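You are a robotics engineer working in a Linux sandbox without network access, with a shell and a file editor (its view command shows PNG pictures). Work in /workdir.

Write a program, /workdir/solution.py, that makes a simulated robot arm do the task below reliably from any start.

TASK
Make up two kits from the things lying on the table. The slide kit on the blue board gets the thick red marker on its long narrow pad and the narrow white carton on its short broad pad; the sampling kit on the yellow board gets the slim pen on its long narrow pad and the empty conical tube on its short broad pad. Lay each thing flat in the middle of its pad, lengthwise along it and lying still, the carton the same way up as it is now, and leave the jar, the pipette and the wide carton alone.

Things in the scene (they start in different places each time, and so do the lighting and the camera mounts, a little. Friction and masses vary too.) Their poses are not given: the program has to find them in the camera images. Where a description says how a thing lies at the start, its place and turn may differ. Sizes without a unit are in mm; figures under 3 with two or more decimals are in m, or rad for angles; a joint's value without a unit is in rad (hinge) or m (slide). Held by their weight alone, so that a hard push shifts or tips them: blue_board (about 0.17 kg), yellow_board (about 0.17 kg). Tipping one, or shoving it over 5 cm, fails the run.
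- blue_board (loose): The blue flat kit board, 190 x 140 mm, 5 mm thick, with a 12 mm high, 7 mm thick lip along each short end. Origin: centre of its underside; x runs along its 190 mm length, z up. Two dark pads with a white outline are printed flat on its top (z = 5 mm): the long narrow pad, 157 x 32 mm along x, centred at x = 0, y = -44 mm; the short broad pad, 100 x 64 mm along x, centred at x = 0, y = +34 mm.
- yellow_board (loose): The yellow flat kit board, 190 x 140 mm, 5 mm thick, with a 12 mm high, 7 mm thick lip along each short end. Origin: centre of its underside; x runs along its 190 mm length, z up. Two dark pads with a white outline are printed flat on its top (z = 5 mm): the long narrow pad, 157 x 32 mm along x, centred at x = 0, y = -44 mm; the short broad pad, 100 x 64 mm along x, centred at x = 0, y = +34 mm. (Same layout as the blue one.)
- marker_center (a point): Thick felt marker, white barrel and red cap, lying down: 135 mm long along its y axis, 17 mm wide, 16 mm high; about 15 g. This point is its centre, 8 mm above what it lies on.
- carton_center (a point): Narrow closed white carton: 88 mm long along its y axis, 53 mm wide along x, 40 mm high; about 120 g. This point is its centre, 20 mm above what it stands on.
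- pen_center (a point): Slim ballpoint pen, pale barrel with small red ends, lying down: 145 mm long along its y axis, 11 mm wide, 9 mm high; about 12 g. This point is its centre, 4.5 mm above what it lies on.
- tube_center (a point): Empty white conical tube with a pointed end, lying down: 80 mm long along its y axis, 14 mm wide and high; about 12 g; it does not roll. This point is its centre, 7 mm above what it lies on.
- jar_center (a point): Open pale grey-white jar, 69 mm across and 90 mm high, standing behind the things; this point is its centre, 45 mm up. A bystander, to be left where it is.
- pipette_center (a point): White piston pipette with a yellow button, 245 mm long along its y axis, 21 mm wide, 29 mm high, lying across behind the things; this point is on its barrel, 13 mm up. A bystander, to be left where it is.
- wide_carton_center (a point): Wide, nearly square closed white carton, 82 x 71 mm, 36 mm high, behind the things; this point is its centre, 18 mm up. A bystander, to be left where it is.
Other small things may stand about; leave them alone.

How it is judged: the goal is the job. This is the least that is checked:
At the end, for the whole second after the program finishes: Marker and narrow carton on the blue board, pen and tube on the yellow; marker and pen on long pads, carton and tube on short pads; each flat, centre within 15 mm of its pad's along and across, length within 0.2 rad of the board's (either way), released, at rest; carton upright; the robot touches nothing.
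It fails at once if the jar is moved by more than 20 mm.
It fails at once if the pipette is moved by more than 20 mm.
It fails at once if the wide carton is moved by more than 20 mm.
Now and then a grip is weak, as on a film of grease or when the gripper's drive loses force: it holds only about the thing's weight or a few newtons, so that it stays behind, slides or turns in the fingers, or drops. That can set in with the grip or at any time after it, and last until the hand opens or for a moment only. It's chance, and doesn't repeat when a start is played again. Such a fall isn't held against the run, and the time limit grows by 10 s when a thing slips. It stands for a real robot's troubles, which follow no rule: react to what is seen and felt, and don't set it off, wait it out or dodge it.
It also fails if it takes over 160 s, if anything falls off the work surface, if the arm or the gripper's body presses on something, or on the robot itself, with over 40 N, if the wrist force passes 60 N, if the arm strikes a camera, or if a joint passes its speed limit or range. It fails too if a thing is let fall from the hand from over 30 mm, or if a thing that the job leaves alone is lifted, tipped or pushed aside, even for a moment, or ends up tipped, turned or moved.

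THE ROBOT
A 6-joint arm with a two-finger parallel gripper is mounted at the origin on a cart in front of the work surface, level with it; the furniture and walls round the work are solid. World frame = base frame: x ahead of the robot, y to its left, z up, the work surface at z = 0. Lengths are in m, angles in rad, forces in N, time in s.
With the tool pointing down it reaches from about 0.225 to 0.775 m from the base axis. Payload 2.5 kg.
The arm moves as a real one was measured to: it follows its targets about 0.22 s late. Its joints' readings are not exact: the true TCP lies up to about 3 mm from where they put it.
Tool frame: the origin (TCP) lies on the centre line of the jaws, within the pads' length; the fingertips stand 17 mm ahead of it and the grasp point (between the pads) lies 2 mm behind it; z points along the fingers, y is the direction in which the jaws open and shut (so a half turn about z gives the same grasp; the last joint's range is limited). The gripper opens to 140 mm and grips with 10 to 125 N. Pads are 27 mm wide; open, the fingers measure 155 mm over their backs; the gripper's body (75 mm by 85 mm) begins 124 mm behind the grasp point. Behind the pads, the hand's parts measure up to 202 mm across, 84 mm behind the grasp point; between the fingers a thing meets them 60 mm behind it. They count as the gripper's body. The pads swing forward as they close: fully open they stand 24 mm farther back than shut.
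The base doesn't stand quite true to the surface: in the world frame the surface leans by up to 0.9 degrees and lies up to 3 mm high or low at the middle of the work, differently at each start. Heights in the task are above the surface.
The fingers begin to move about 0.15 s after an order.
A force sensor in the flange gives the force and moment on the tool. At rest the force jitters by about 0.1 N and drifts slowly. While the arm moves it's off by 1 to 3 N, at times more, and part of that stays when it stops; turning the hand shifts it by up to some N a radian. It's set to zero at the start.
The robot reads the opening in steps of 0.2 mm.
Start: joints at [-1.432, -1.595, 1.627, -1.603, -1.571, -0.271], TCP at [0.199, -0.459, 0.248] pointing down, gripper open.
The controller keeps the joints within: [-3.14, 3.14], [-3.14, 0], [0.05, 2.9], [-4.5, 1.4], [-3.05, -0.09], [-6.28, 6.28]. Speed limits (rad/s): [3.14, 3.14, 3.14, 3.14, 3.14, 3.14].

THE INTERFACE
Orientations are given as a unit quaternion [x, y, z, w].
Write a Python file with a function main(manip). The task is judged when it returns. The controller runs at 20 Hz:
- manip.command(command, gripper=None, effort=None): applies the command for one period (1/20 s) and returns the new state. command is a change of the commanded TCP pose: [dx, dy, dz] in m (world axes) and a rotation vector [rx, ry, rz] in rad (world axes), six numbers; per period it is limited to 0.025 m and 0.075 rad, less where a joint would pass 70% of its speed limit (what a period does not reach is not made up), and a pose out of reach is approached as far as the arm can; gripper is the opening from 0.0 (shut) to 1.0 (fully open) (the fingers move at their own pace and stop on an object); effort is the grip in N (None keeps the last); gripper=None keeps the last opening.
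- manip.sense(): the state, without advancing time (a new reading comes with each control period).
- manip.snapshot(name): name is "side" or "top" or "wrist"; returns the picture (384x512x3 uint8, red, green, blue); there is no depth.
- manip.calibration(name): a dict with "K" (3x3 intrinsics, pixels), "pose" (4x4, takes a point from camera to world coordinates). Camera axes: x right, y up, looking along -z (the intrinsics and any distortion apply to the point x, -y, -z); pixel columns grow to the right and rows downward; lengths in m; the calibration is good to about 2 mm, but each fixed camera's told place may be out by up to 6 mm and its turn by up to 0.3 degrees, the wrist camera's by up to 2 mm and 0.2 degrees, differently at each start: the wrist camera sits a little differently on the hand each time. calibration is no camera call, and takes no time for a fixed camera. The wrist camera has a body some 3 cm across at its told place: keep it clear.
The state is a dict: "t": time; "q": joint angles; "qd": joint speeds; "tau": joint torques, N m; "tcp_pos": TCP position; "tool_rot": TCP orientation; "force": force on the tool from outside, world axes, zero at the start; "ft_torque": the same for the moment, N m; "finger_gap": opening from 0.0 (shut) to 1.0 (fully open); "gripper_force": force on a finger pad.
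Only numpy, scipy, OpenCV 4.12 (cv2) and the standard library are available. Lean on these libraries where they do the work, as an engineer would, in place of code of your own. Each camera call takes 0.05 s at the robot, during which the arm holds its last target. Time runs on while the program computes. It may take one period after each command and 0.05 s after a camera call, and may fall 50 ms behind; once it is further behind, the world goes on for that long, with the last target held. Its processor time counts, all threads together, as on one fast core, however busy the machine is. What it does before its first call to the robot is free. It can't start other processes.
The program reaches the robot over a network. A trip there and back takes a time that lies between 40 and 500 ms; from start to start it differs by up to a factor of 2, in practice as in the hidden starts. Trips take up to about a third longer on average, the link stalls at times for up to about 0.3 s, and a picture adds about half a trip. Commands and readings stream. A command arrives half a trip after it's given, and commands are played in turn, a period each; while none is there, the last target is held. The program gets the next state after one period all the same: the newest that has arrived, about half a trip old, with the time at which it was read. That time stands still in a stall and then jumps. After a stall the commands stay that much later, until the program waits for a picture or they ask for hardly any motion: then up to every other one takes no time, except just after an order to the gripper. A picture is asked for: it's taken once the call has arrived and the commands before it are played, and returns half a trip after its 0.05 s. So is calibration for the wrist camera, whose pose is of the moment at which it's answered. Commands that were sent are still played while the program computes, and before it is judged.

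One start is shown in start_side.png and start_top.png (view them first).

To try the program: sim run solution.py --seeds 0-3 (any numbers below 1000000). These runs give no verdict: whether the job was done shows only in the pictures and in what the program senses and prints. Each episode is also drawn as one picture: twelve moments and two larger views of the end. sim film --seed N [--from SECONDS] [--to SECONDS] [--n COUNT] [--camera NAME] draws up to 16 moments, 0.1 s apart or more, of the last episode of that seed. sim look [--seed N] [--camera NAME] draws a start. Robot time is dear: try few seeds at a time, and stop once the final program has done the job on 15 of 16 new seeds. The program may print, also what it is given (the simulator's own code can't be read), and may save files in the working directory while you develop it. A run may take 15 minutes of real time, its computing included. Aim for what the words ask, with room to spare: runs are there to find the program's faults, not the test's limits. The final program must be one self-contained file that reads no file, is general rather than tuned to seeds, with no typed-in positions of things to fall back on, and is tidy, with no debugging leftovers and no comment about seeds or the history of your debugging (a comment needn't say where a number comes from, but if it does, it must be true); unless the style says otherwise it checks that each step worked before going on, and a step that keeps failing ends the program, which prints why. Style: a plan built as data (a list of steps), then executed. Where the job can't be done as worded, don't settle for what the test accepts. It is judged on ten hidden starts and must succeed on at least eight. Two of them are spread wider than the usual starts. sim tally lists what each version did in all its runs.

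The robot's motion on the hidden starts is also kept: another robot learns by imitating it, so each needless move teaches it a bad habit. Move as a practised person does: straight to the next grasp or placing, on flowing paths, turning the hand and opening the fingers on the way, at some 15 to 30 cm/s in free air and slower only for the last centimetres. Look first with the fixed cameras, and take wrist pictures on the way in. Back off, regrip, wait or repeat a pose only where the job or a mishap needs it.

View /workdir/start_side.png

View /workdir/start_top.png

```bash
cd /workdir; ls -la; sim --help; sim run --help; sim look --help; sim film --help; nproc; python3 -V
```

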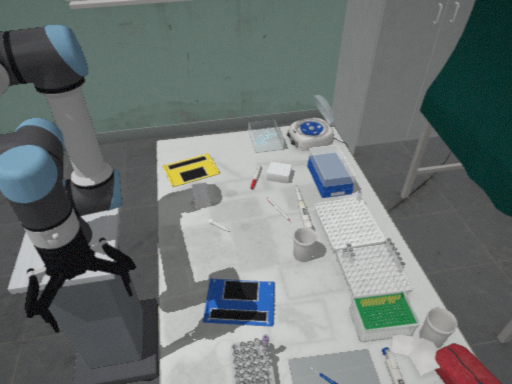

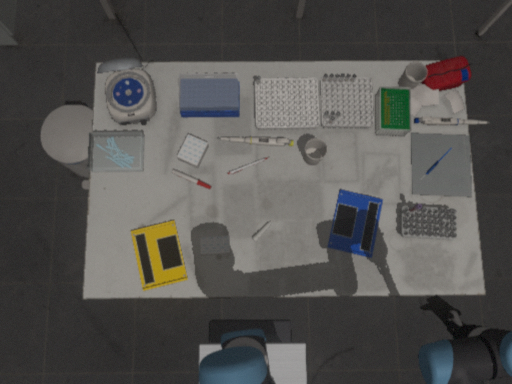

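```text
total 592
drwxr-xr-x  3 agent agent   4096 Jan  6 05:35 .
drwxr-xr-x 23 root  root    4096 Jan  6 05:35 ..
drwxr-xr-x  2 agent agent   4096 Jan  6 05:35 pics
-rw-r--r--  1 agent agent 303024 Jan  1  1970 start_side.png
-rw-r--r--  1 agent agent 287777 Jan  1  1970 start_top.png
usage: sim [-h] {run,look,film,tally} ...

positional arguments:
  {run,look,film,tally}

options:
  -h, --help            show this help message and exit
usage: sim run [-h] [--seeds SEEDS] [--film] program

positional arguments:
  program

options:
  -h, --help     show this help message and exit
  --seeds SEEDS
  --film
usage: sim look [-h] [--seed SEED] [--camera CAMERA]

options:
  -h, --help       show this help message and exit
  --seed SEED
  --camera CAMERA
usage: sim film [-h] [--seed SEED] [--from START] [--to STOP] [--n N]
                [--camera CAMERA]

options:
  -h, --help       show this help message and exit
  --seed SEED
  --from START
  --to STOP
  --n N
  --camera CAMERA
4
Python 3.13.15
```

```bash
cd /workdir; ls pics; for s in 1 2 3; do sim look --seed $s --camera top; done; sim look --seed 1 --camera wrist; sim look --seed 1; ls -la pics; python3 -c "
import cv2
for n in ['top','side']:
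    i=cv2.imread(f'start_{n}.png');print(i.shape);cv2.imwrite(f'/tmp/{n}.png',cv2.resize(i,None,fx=3,fy=3,interpolation=cv2.INTER_CUBIC))"; pip list 2>/dev/null
```

View /tmp/top.png

View /tmp/side.png

```text
picture: /workdir/pics/look_1.png
picture: /workdir/pics/look_2.png
picture: /workdir/pics/look_3.png
picture: /workdir/pics/look_4.png
picture: /workdir/pics/look_5.png
total 1420
drwxr-xr-x 2 agent agent   4096 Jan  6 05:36 .
drwxr-xr-x 3 agent agent   4096 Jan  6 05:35 ..
-rw-r--r-- 1 agent agent 291840 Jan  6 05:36 look_1.png
-rw-r--r-- 1 agent agent 292608 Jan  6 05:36 look_2.png
-rw-r--r-- 1 agent agent 291324 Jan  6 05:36 look_3.png
-rw-r--r-- 1 agent agent 253993 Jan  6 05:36 look_4.png
-rw-r--r-- 1 agent agent 302964 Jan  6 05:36 look_5.png
(384, 512, 3)
(384, 512, 3)
```

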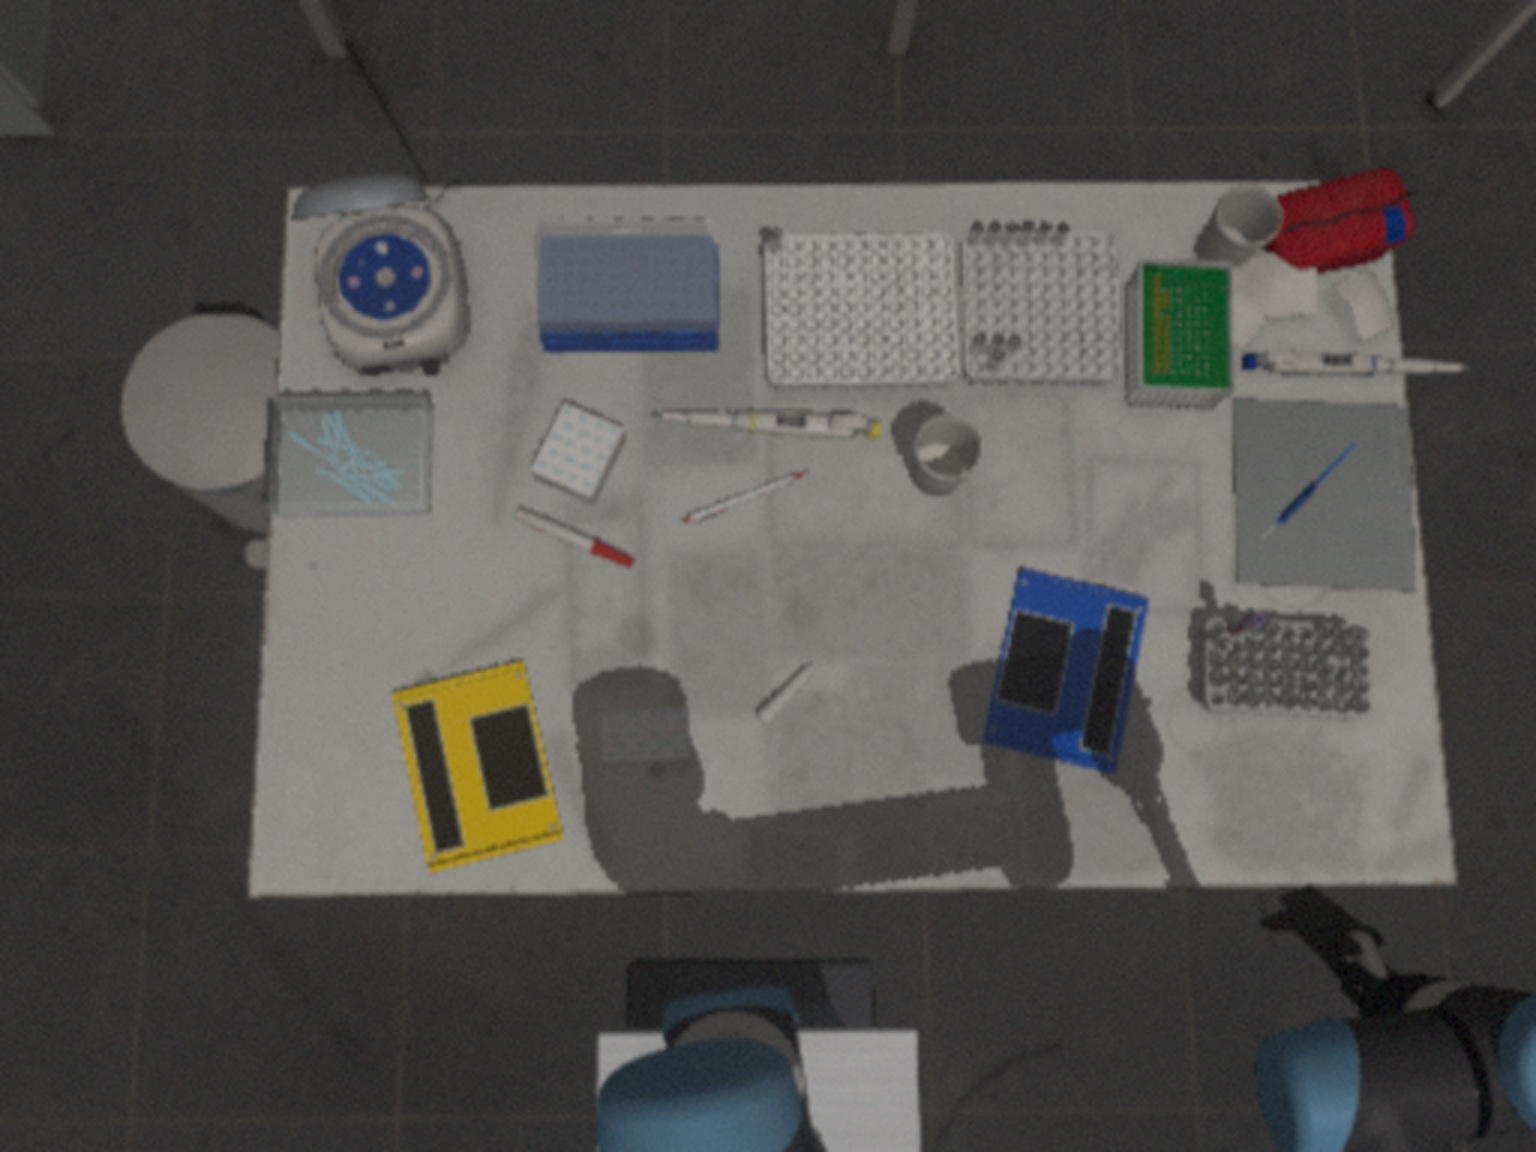

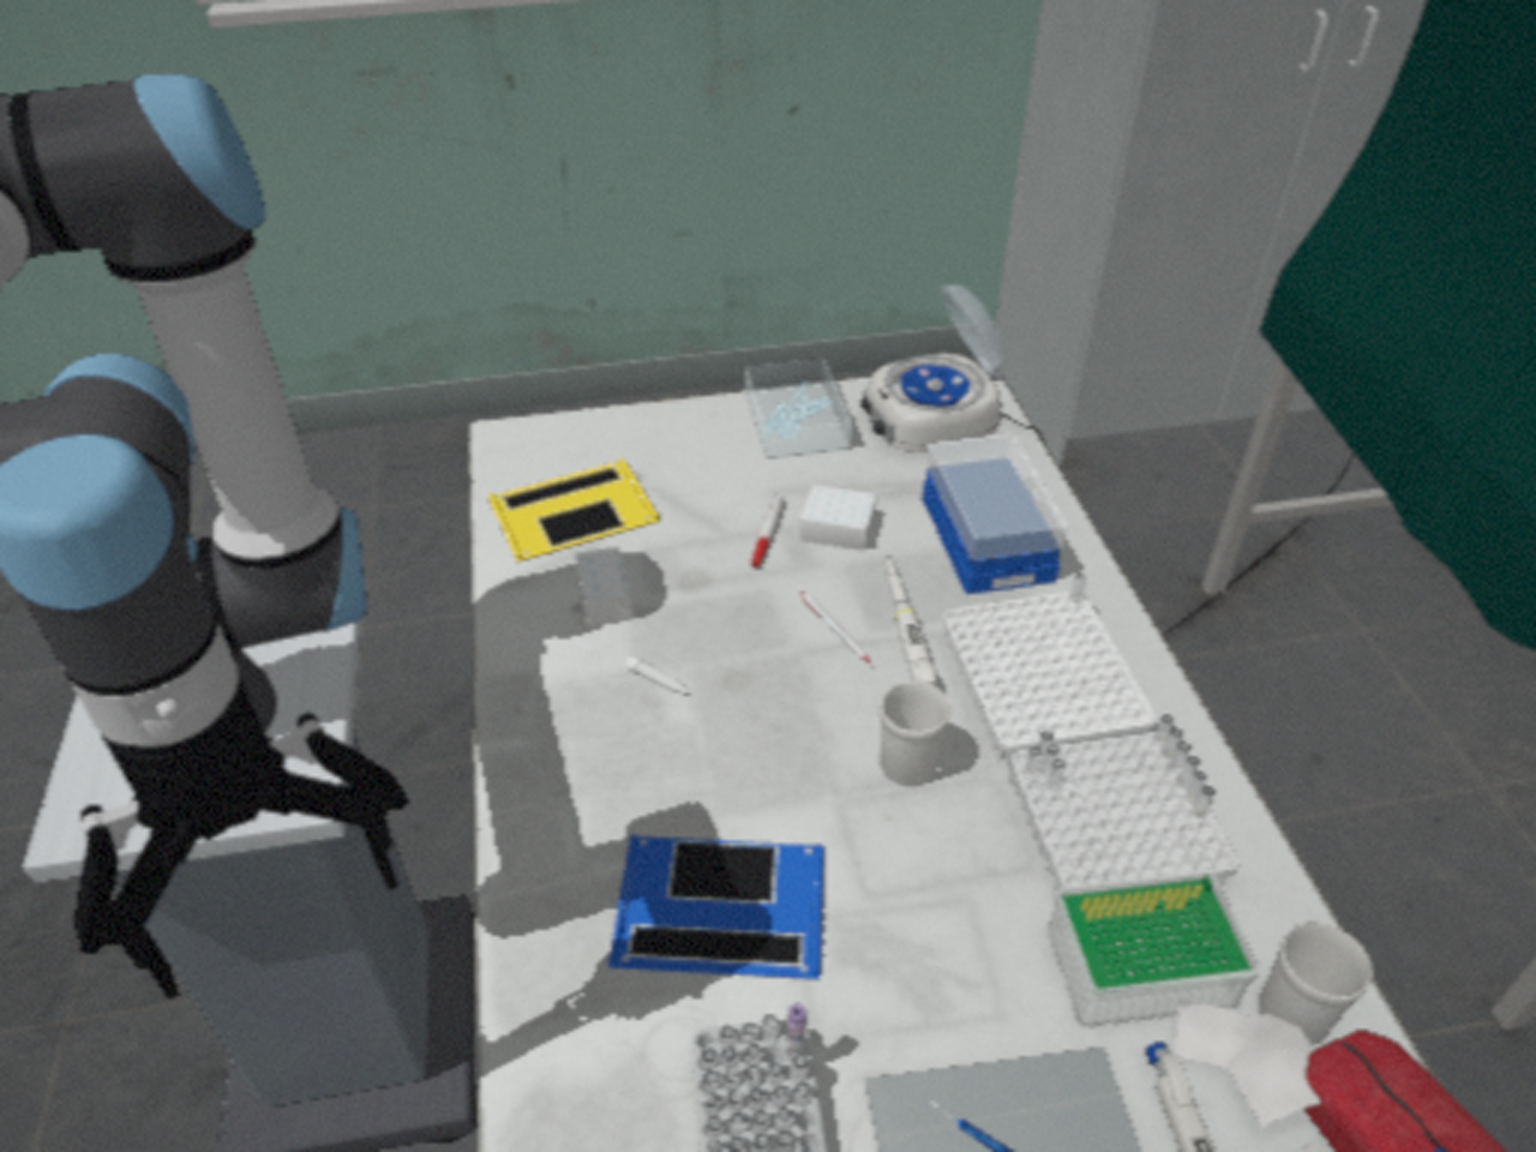

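```bash
cd /workdir; mkdir -p looks; for s in $(seq 0 23); do for c in top side; do p=$(sim look --seed $s --camera $c | awk '{print $2}'); cp $p looks/${c}_$s.png; done; done; python3 -c "
import cv2,numpy as np
for k in range(2):
  ims=[cv2.resize(cv2.imread(f'looks/top_{s}.png')[100:310,80:440],None,fx=1.6,fy=1.6,interpolation=cv2.INTER_CUBIC) for s in range(12*k,12*k+12)]
  cv2.imwrite(f'/tmp/m{k}.png',np.vstack([np.hstack(ims[i:i+3]) for i in range(0,12,3)]))"; sim tally
```

View /tmp/m0.png

View /tmp/m1.png

View /workdir/pics/look_4.png

```text
no runs yet
```

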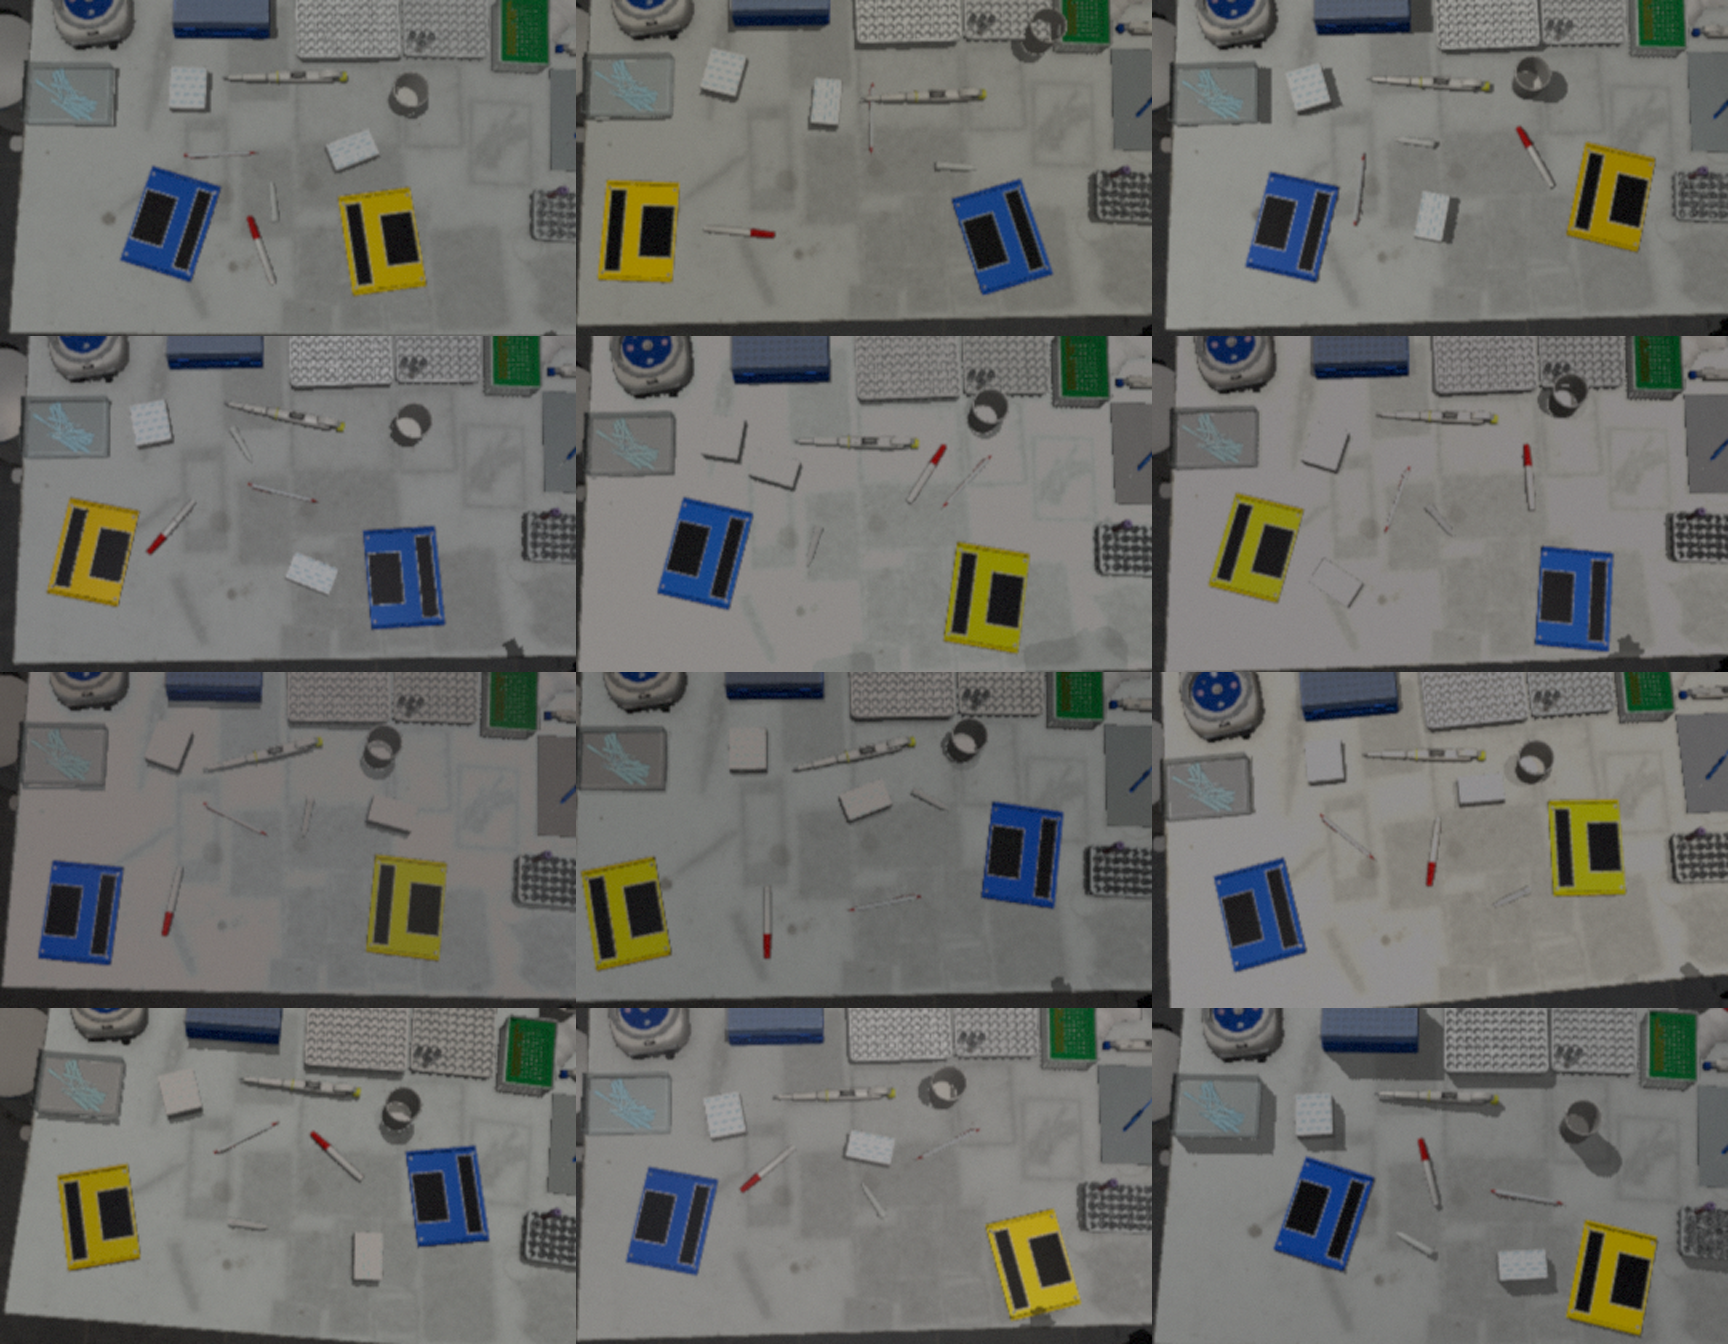

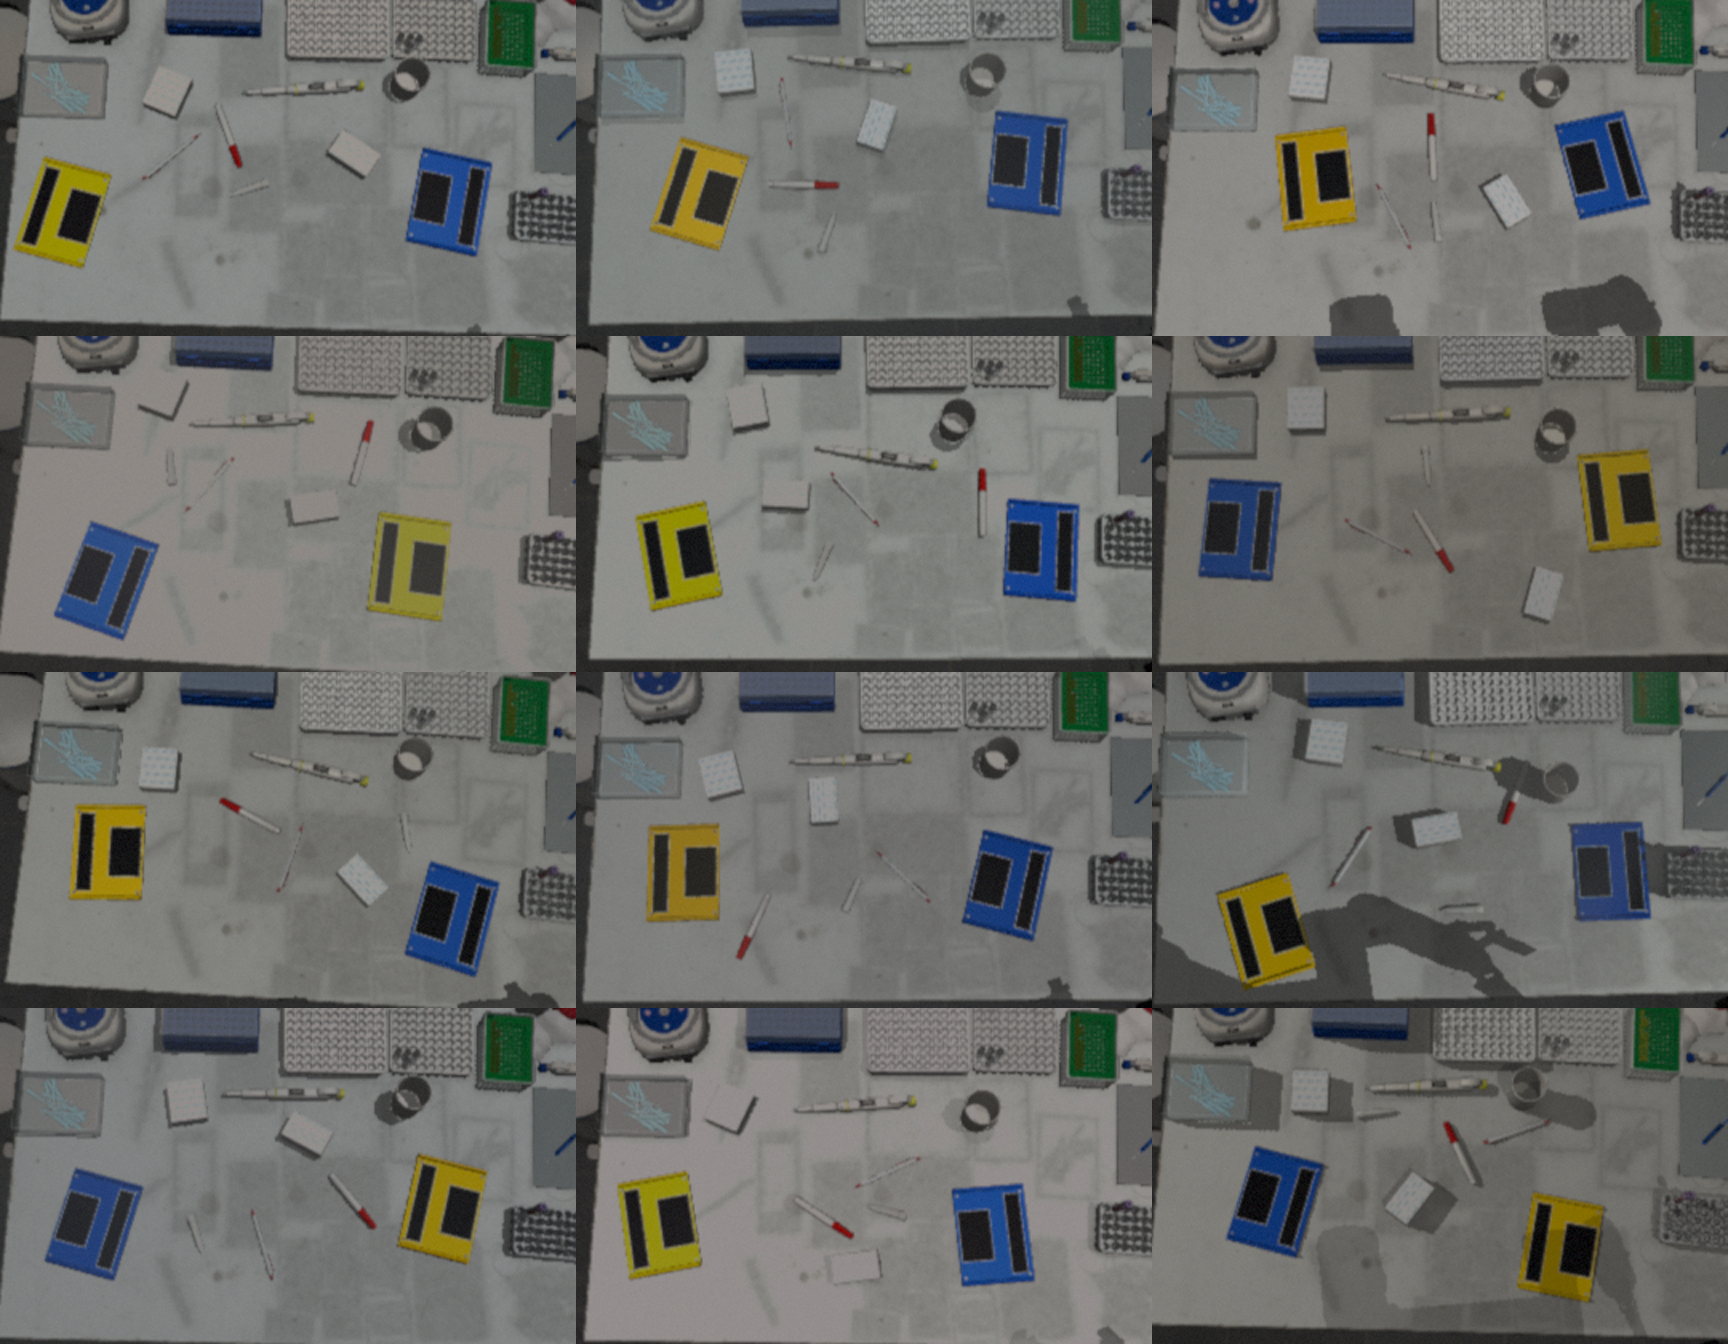

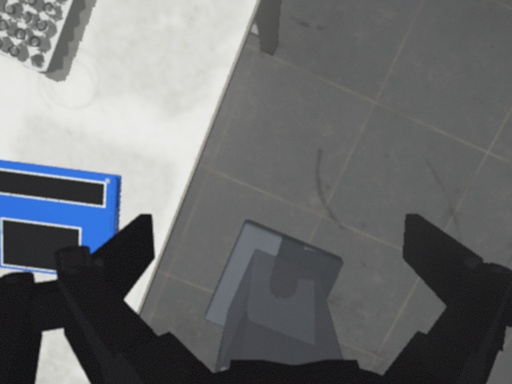

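```bash
cd /workdir; mkdir -p data; cat > probe.py <<'E'
import numpy as np, pickle, time, os
from scipy.spatial.transform import Rotation as R
def main(m):
    out=[]
    def shot(n):
        t0=m.sense()['t']; im=m.snapshot(n); t1=m.sense()['t']; c=m.calibration(n); s=m.sense()
        out.append(dict(n=n,im=im,c=c,s=s)); print(n,t0,t1,s['t'])
    for n in ['top','side','wrist','top','side']: shot(n)
    np.set_printoptions(precision=4,suppress=True)
    for o in out[:3]: print(o['c'])
    s=m.sense(); print(s)
    p=np.array(s['tcp_pos']); r=R.from_quat(s['tool_rot']); print(r.as_matrix())
    T=np.eye(4);T[:3,:3]=r.as_matrix();T[:3,3]=p
    print(np.linalg.inv(T)@np.array(out[2]['c']['pose']))
    log=[]
    def go(q,yaw,n,g=None):
        nonlocal p,r
        rt=R.from_matrix([[np.cos(yaw),np.sin(yaw),0],[np.sin(yaw),-np.cos(yaw),0],[0,0,-1]])
        rv=(rt*r.inv()).as_rotvec(); d=np.array(q)-p
        u=np.linspace(0,1,n+1); u=u**2*(3-2*u)
        for k,du in enumerate(np.diff(u)):
            s=m.command(np.r_[d*du,rv*du],gripper=g); log.append((p+d*u[k+1],s))
        p=np.array(q); r=rt
        for k in range(14): log.append((p,m.command(np.zeros(6))))
    y0=np.arctan2(r.as_matrix()[1,0],r.as_matrix()[0,0]); print(y0)
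    go([0.45,-0.1,0.25],y0,40,0.4); shot('wrist'); print(m.sense())
    go([0.45,0.1,0.15],y0,24,0.2); shot('wrist');shot('top');shot('side'); print(m.sense())
    go([0.45,0.1,0.11],y0,12,0.0); shot('wrist'); print(m.sense())
    k=len([f for f in os.listdir('data') if f.startswith('probe')])
    pickle.dump((out,log),open(f'data/probe{k}.pkl','wb'))
E
sim run probe.py --seeds 5; ls data; python3 -c "
import cv2,numpy as np
cv2.imwrite('/tmp/a.png',np.vstack([cv2.resize(cv2.imread(f'looks/top_1.png')[70:250,120:400],None,fx=4,fy=4,interpolation=cv2.INTER_CUBIC),cv2.resize(cv2.imread(f'looks/side_1.png')[130:310,140:420],None,fx=4,fy=4,interpolation=cv2.INTER_CUBIC)]))"
```

View /tmp/a.png

```text
seed 5: ran (9.88 s)
  peaks (forces smoothed over 0.04 s; joint_speed as a share of its limit): {'wrist_N': 0.87, 'joint_speed': 0.23}
  printed:
    top 0.0 0.1167 0.1167
    side 0.1167 0.4917 0.4917
    wrist 0.4917 0.6833 0.7917
    top 0.7917 0.9833 0.9833
    side 0.9833 1.2 1.2
    {'K': array([[461.779 ,   0.    , 247.2582],
           [  0.    , 461.779 , 196.9693],
           [  0.    ,   0.    ,   1.    ]]), 'pose': array([[-0.037 ,  0.979 , -0.2004,  0.326 ],
           [-0.9992, -0.0395, -0.0084,  0.0068],
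           [-0.0162,  0.1999,  0.9797,  1.4316],
           [ 0.    ,  0.    ,  0.    ,  1.    ]])}
    {'K': array([[396.5187,   0.    , 247.9762],
           [  0.    , 396.5187, 195.5854],
           [  0.    ,   0.    ,   1.    ]]), 'pose': array([[ 0.9855,  0.1248, -0.1147,  0.4433],
           [-0.1686,  0.651 , -0.7402, -0.9522],
           [-0.0177,  0.7488,  0.6626,  0.9414],
           [ 0.    ,  0.    ,  0.    ,  1.    ]])}
    {'K': array([[373.3966,   0.    , 266.989 ],
           [  0.    , 373.3966, 188.0048],
           [  0.    ,   0.    ,   1.    ]]), 'pose': array([[-0.9173,  0.3894,  0.0829,  0.2326],
           [-0.3981, -0.8974, -0.1903, -0.5193],
           [ 0.0003, -0.2076,  0.9782,  0.4546],
           [ 0.    ,  0.    ,  0.    ,  1.    ]])}
    {'t': 1.2, 'q': array([-1.4323, -1.5945,  1.6272, -1.6035, -1.5708, -0.2713]), 'qd': array([ 0.0002,  0.0001, -0.0003, -0.0002, -0.0002, -0.0002]), 'tau': array([ -0.2406, -22.0109, -23.7418,  -2.6722,  -0.0075,   0.0046]), 'tcp_pos': array([ 0.1992, -0.4586,  0.2482]), 'tool_rot': array([ 0.8362, -0.5484, -0.    ,  0.    ]), 'force': array([-0.0981, -0.245 , -0.1699]), 'ft_torque': array([-0.0003, -0.0057,  0.0011]), 'gripper_force': 0.0, 'finger_gap': 0.9997499999999999}
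    [[ 0.3984 -0.9172 -0.    ]
     [-0.9172 -0.3984 -0.    ]
     [ 0.      0.     -1.    ]]
    [[-0.0003  0.9782  0.2076  0.069 ]
     [ 1.      0.0004 -0.0003 -0.0064]
     [-0.0003  0.2076 -0.9782 -0.2064]
     [ 0.      0.      0.      1.    ]]
    -1.16098800000097
    wrist 3.9167 4.1083 4.2167
    {'t': 4.2167, 'q': array([-0.5136, -1.6907,  1.7114, -1.5914, -1.5708,  0.6474]), 'qd': array([ 0.0004,  0.0004,  0.    ,  0.0006, -0.0004, -0.0004]), 'tau': array([ -0.3172, -17.9047, -23.743 ,  -2.6599,  -0.0099,  -0.0009]), 'tcp_pos': array([ 0.45, -0.1 ,  0.25]), 'tool_rot': array([ 0.8362, -0.5484, -0.    ,  0.    ]), 'force': array([-0.1444, -1.2272,  0.2508]), 'ft_torque': array([-0.061,  0.005, -0.015]), 'gripper_force': 0.0, 'finger_gap': 0.3996785714285714}
    wrist 6.125 6.3333 6.4583
    top 6.4583 6.6583 6.6583
    side 6.6583 6.85 6.85
    {'t': 6.85, 'q': array([-0.0763, -1.6539,  1.9374, -1.8543, -1.5708,  1.0847]), 'qd': array([ 0.0002, -0.0003, -0.0001,  0.0009,  0.0001, -0.0006]), 'tau': array([ -0.2751, -18.952 , -22.8581,  -2.638 ,  -0.0248,   0.0037]), 'tcp_pos': array([0.45, 0.1 , 0.15]), 'tool_rot': array([ 0.8362, -0.5484,  0.    ,  0.    ]), 'force': array([ 0.7791, -0.2624,  0.1507]), 'ft_torque': array([-0.0125, -0.0373, -0.0315]), 'gripper_force': 0.0, 'finger_gap': 0.20039285714285712}
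    wrist 8.1 8.4417 8.5417
    {'t': 8.5417, 'q': array([-0.0763, -1.6198,  2.0142, -1.9652, -1.5708,  1.0847]), 'qd': array([-0.0002,  0.0003,  0.0005, -0.0003,  0.0005, -0.0002]), 'tau': array([ -0.2847, -19.7072, -22.0752,  -2.6456,  -0.0272,   0.0051]), 'tcp_pos': array([0.45, 0.1 , 0.11]), 'tool_rot': array([ 0.8362, -0.5484,  0.    ,  0.    ]), 'force': array([0.0696, 0.2004, 0.2598]), 'ft_torque': array([ 0.0217, -0.0217, -0.0057]), 'gripper_force': 0.0, 'finger_gap': 0.0}
seed 5 drawn, picture: /workdir/pics/film_1_5.png
1 run
probe0.pkl
```

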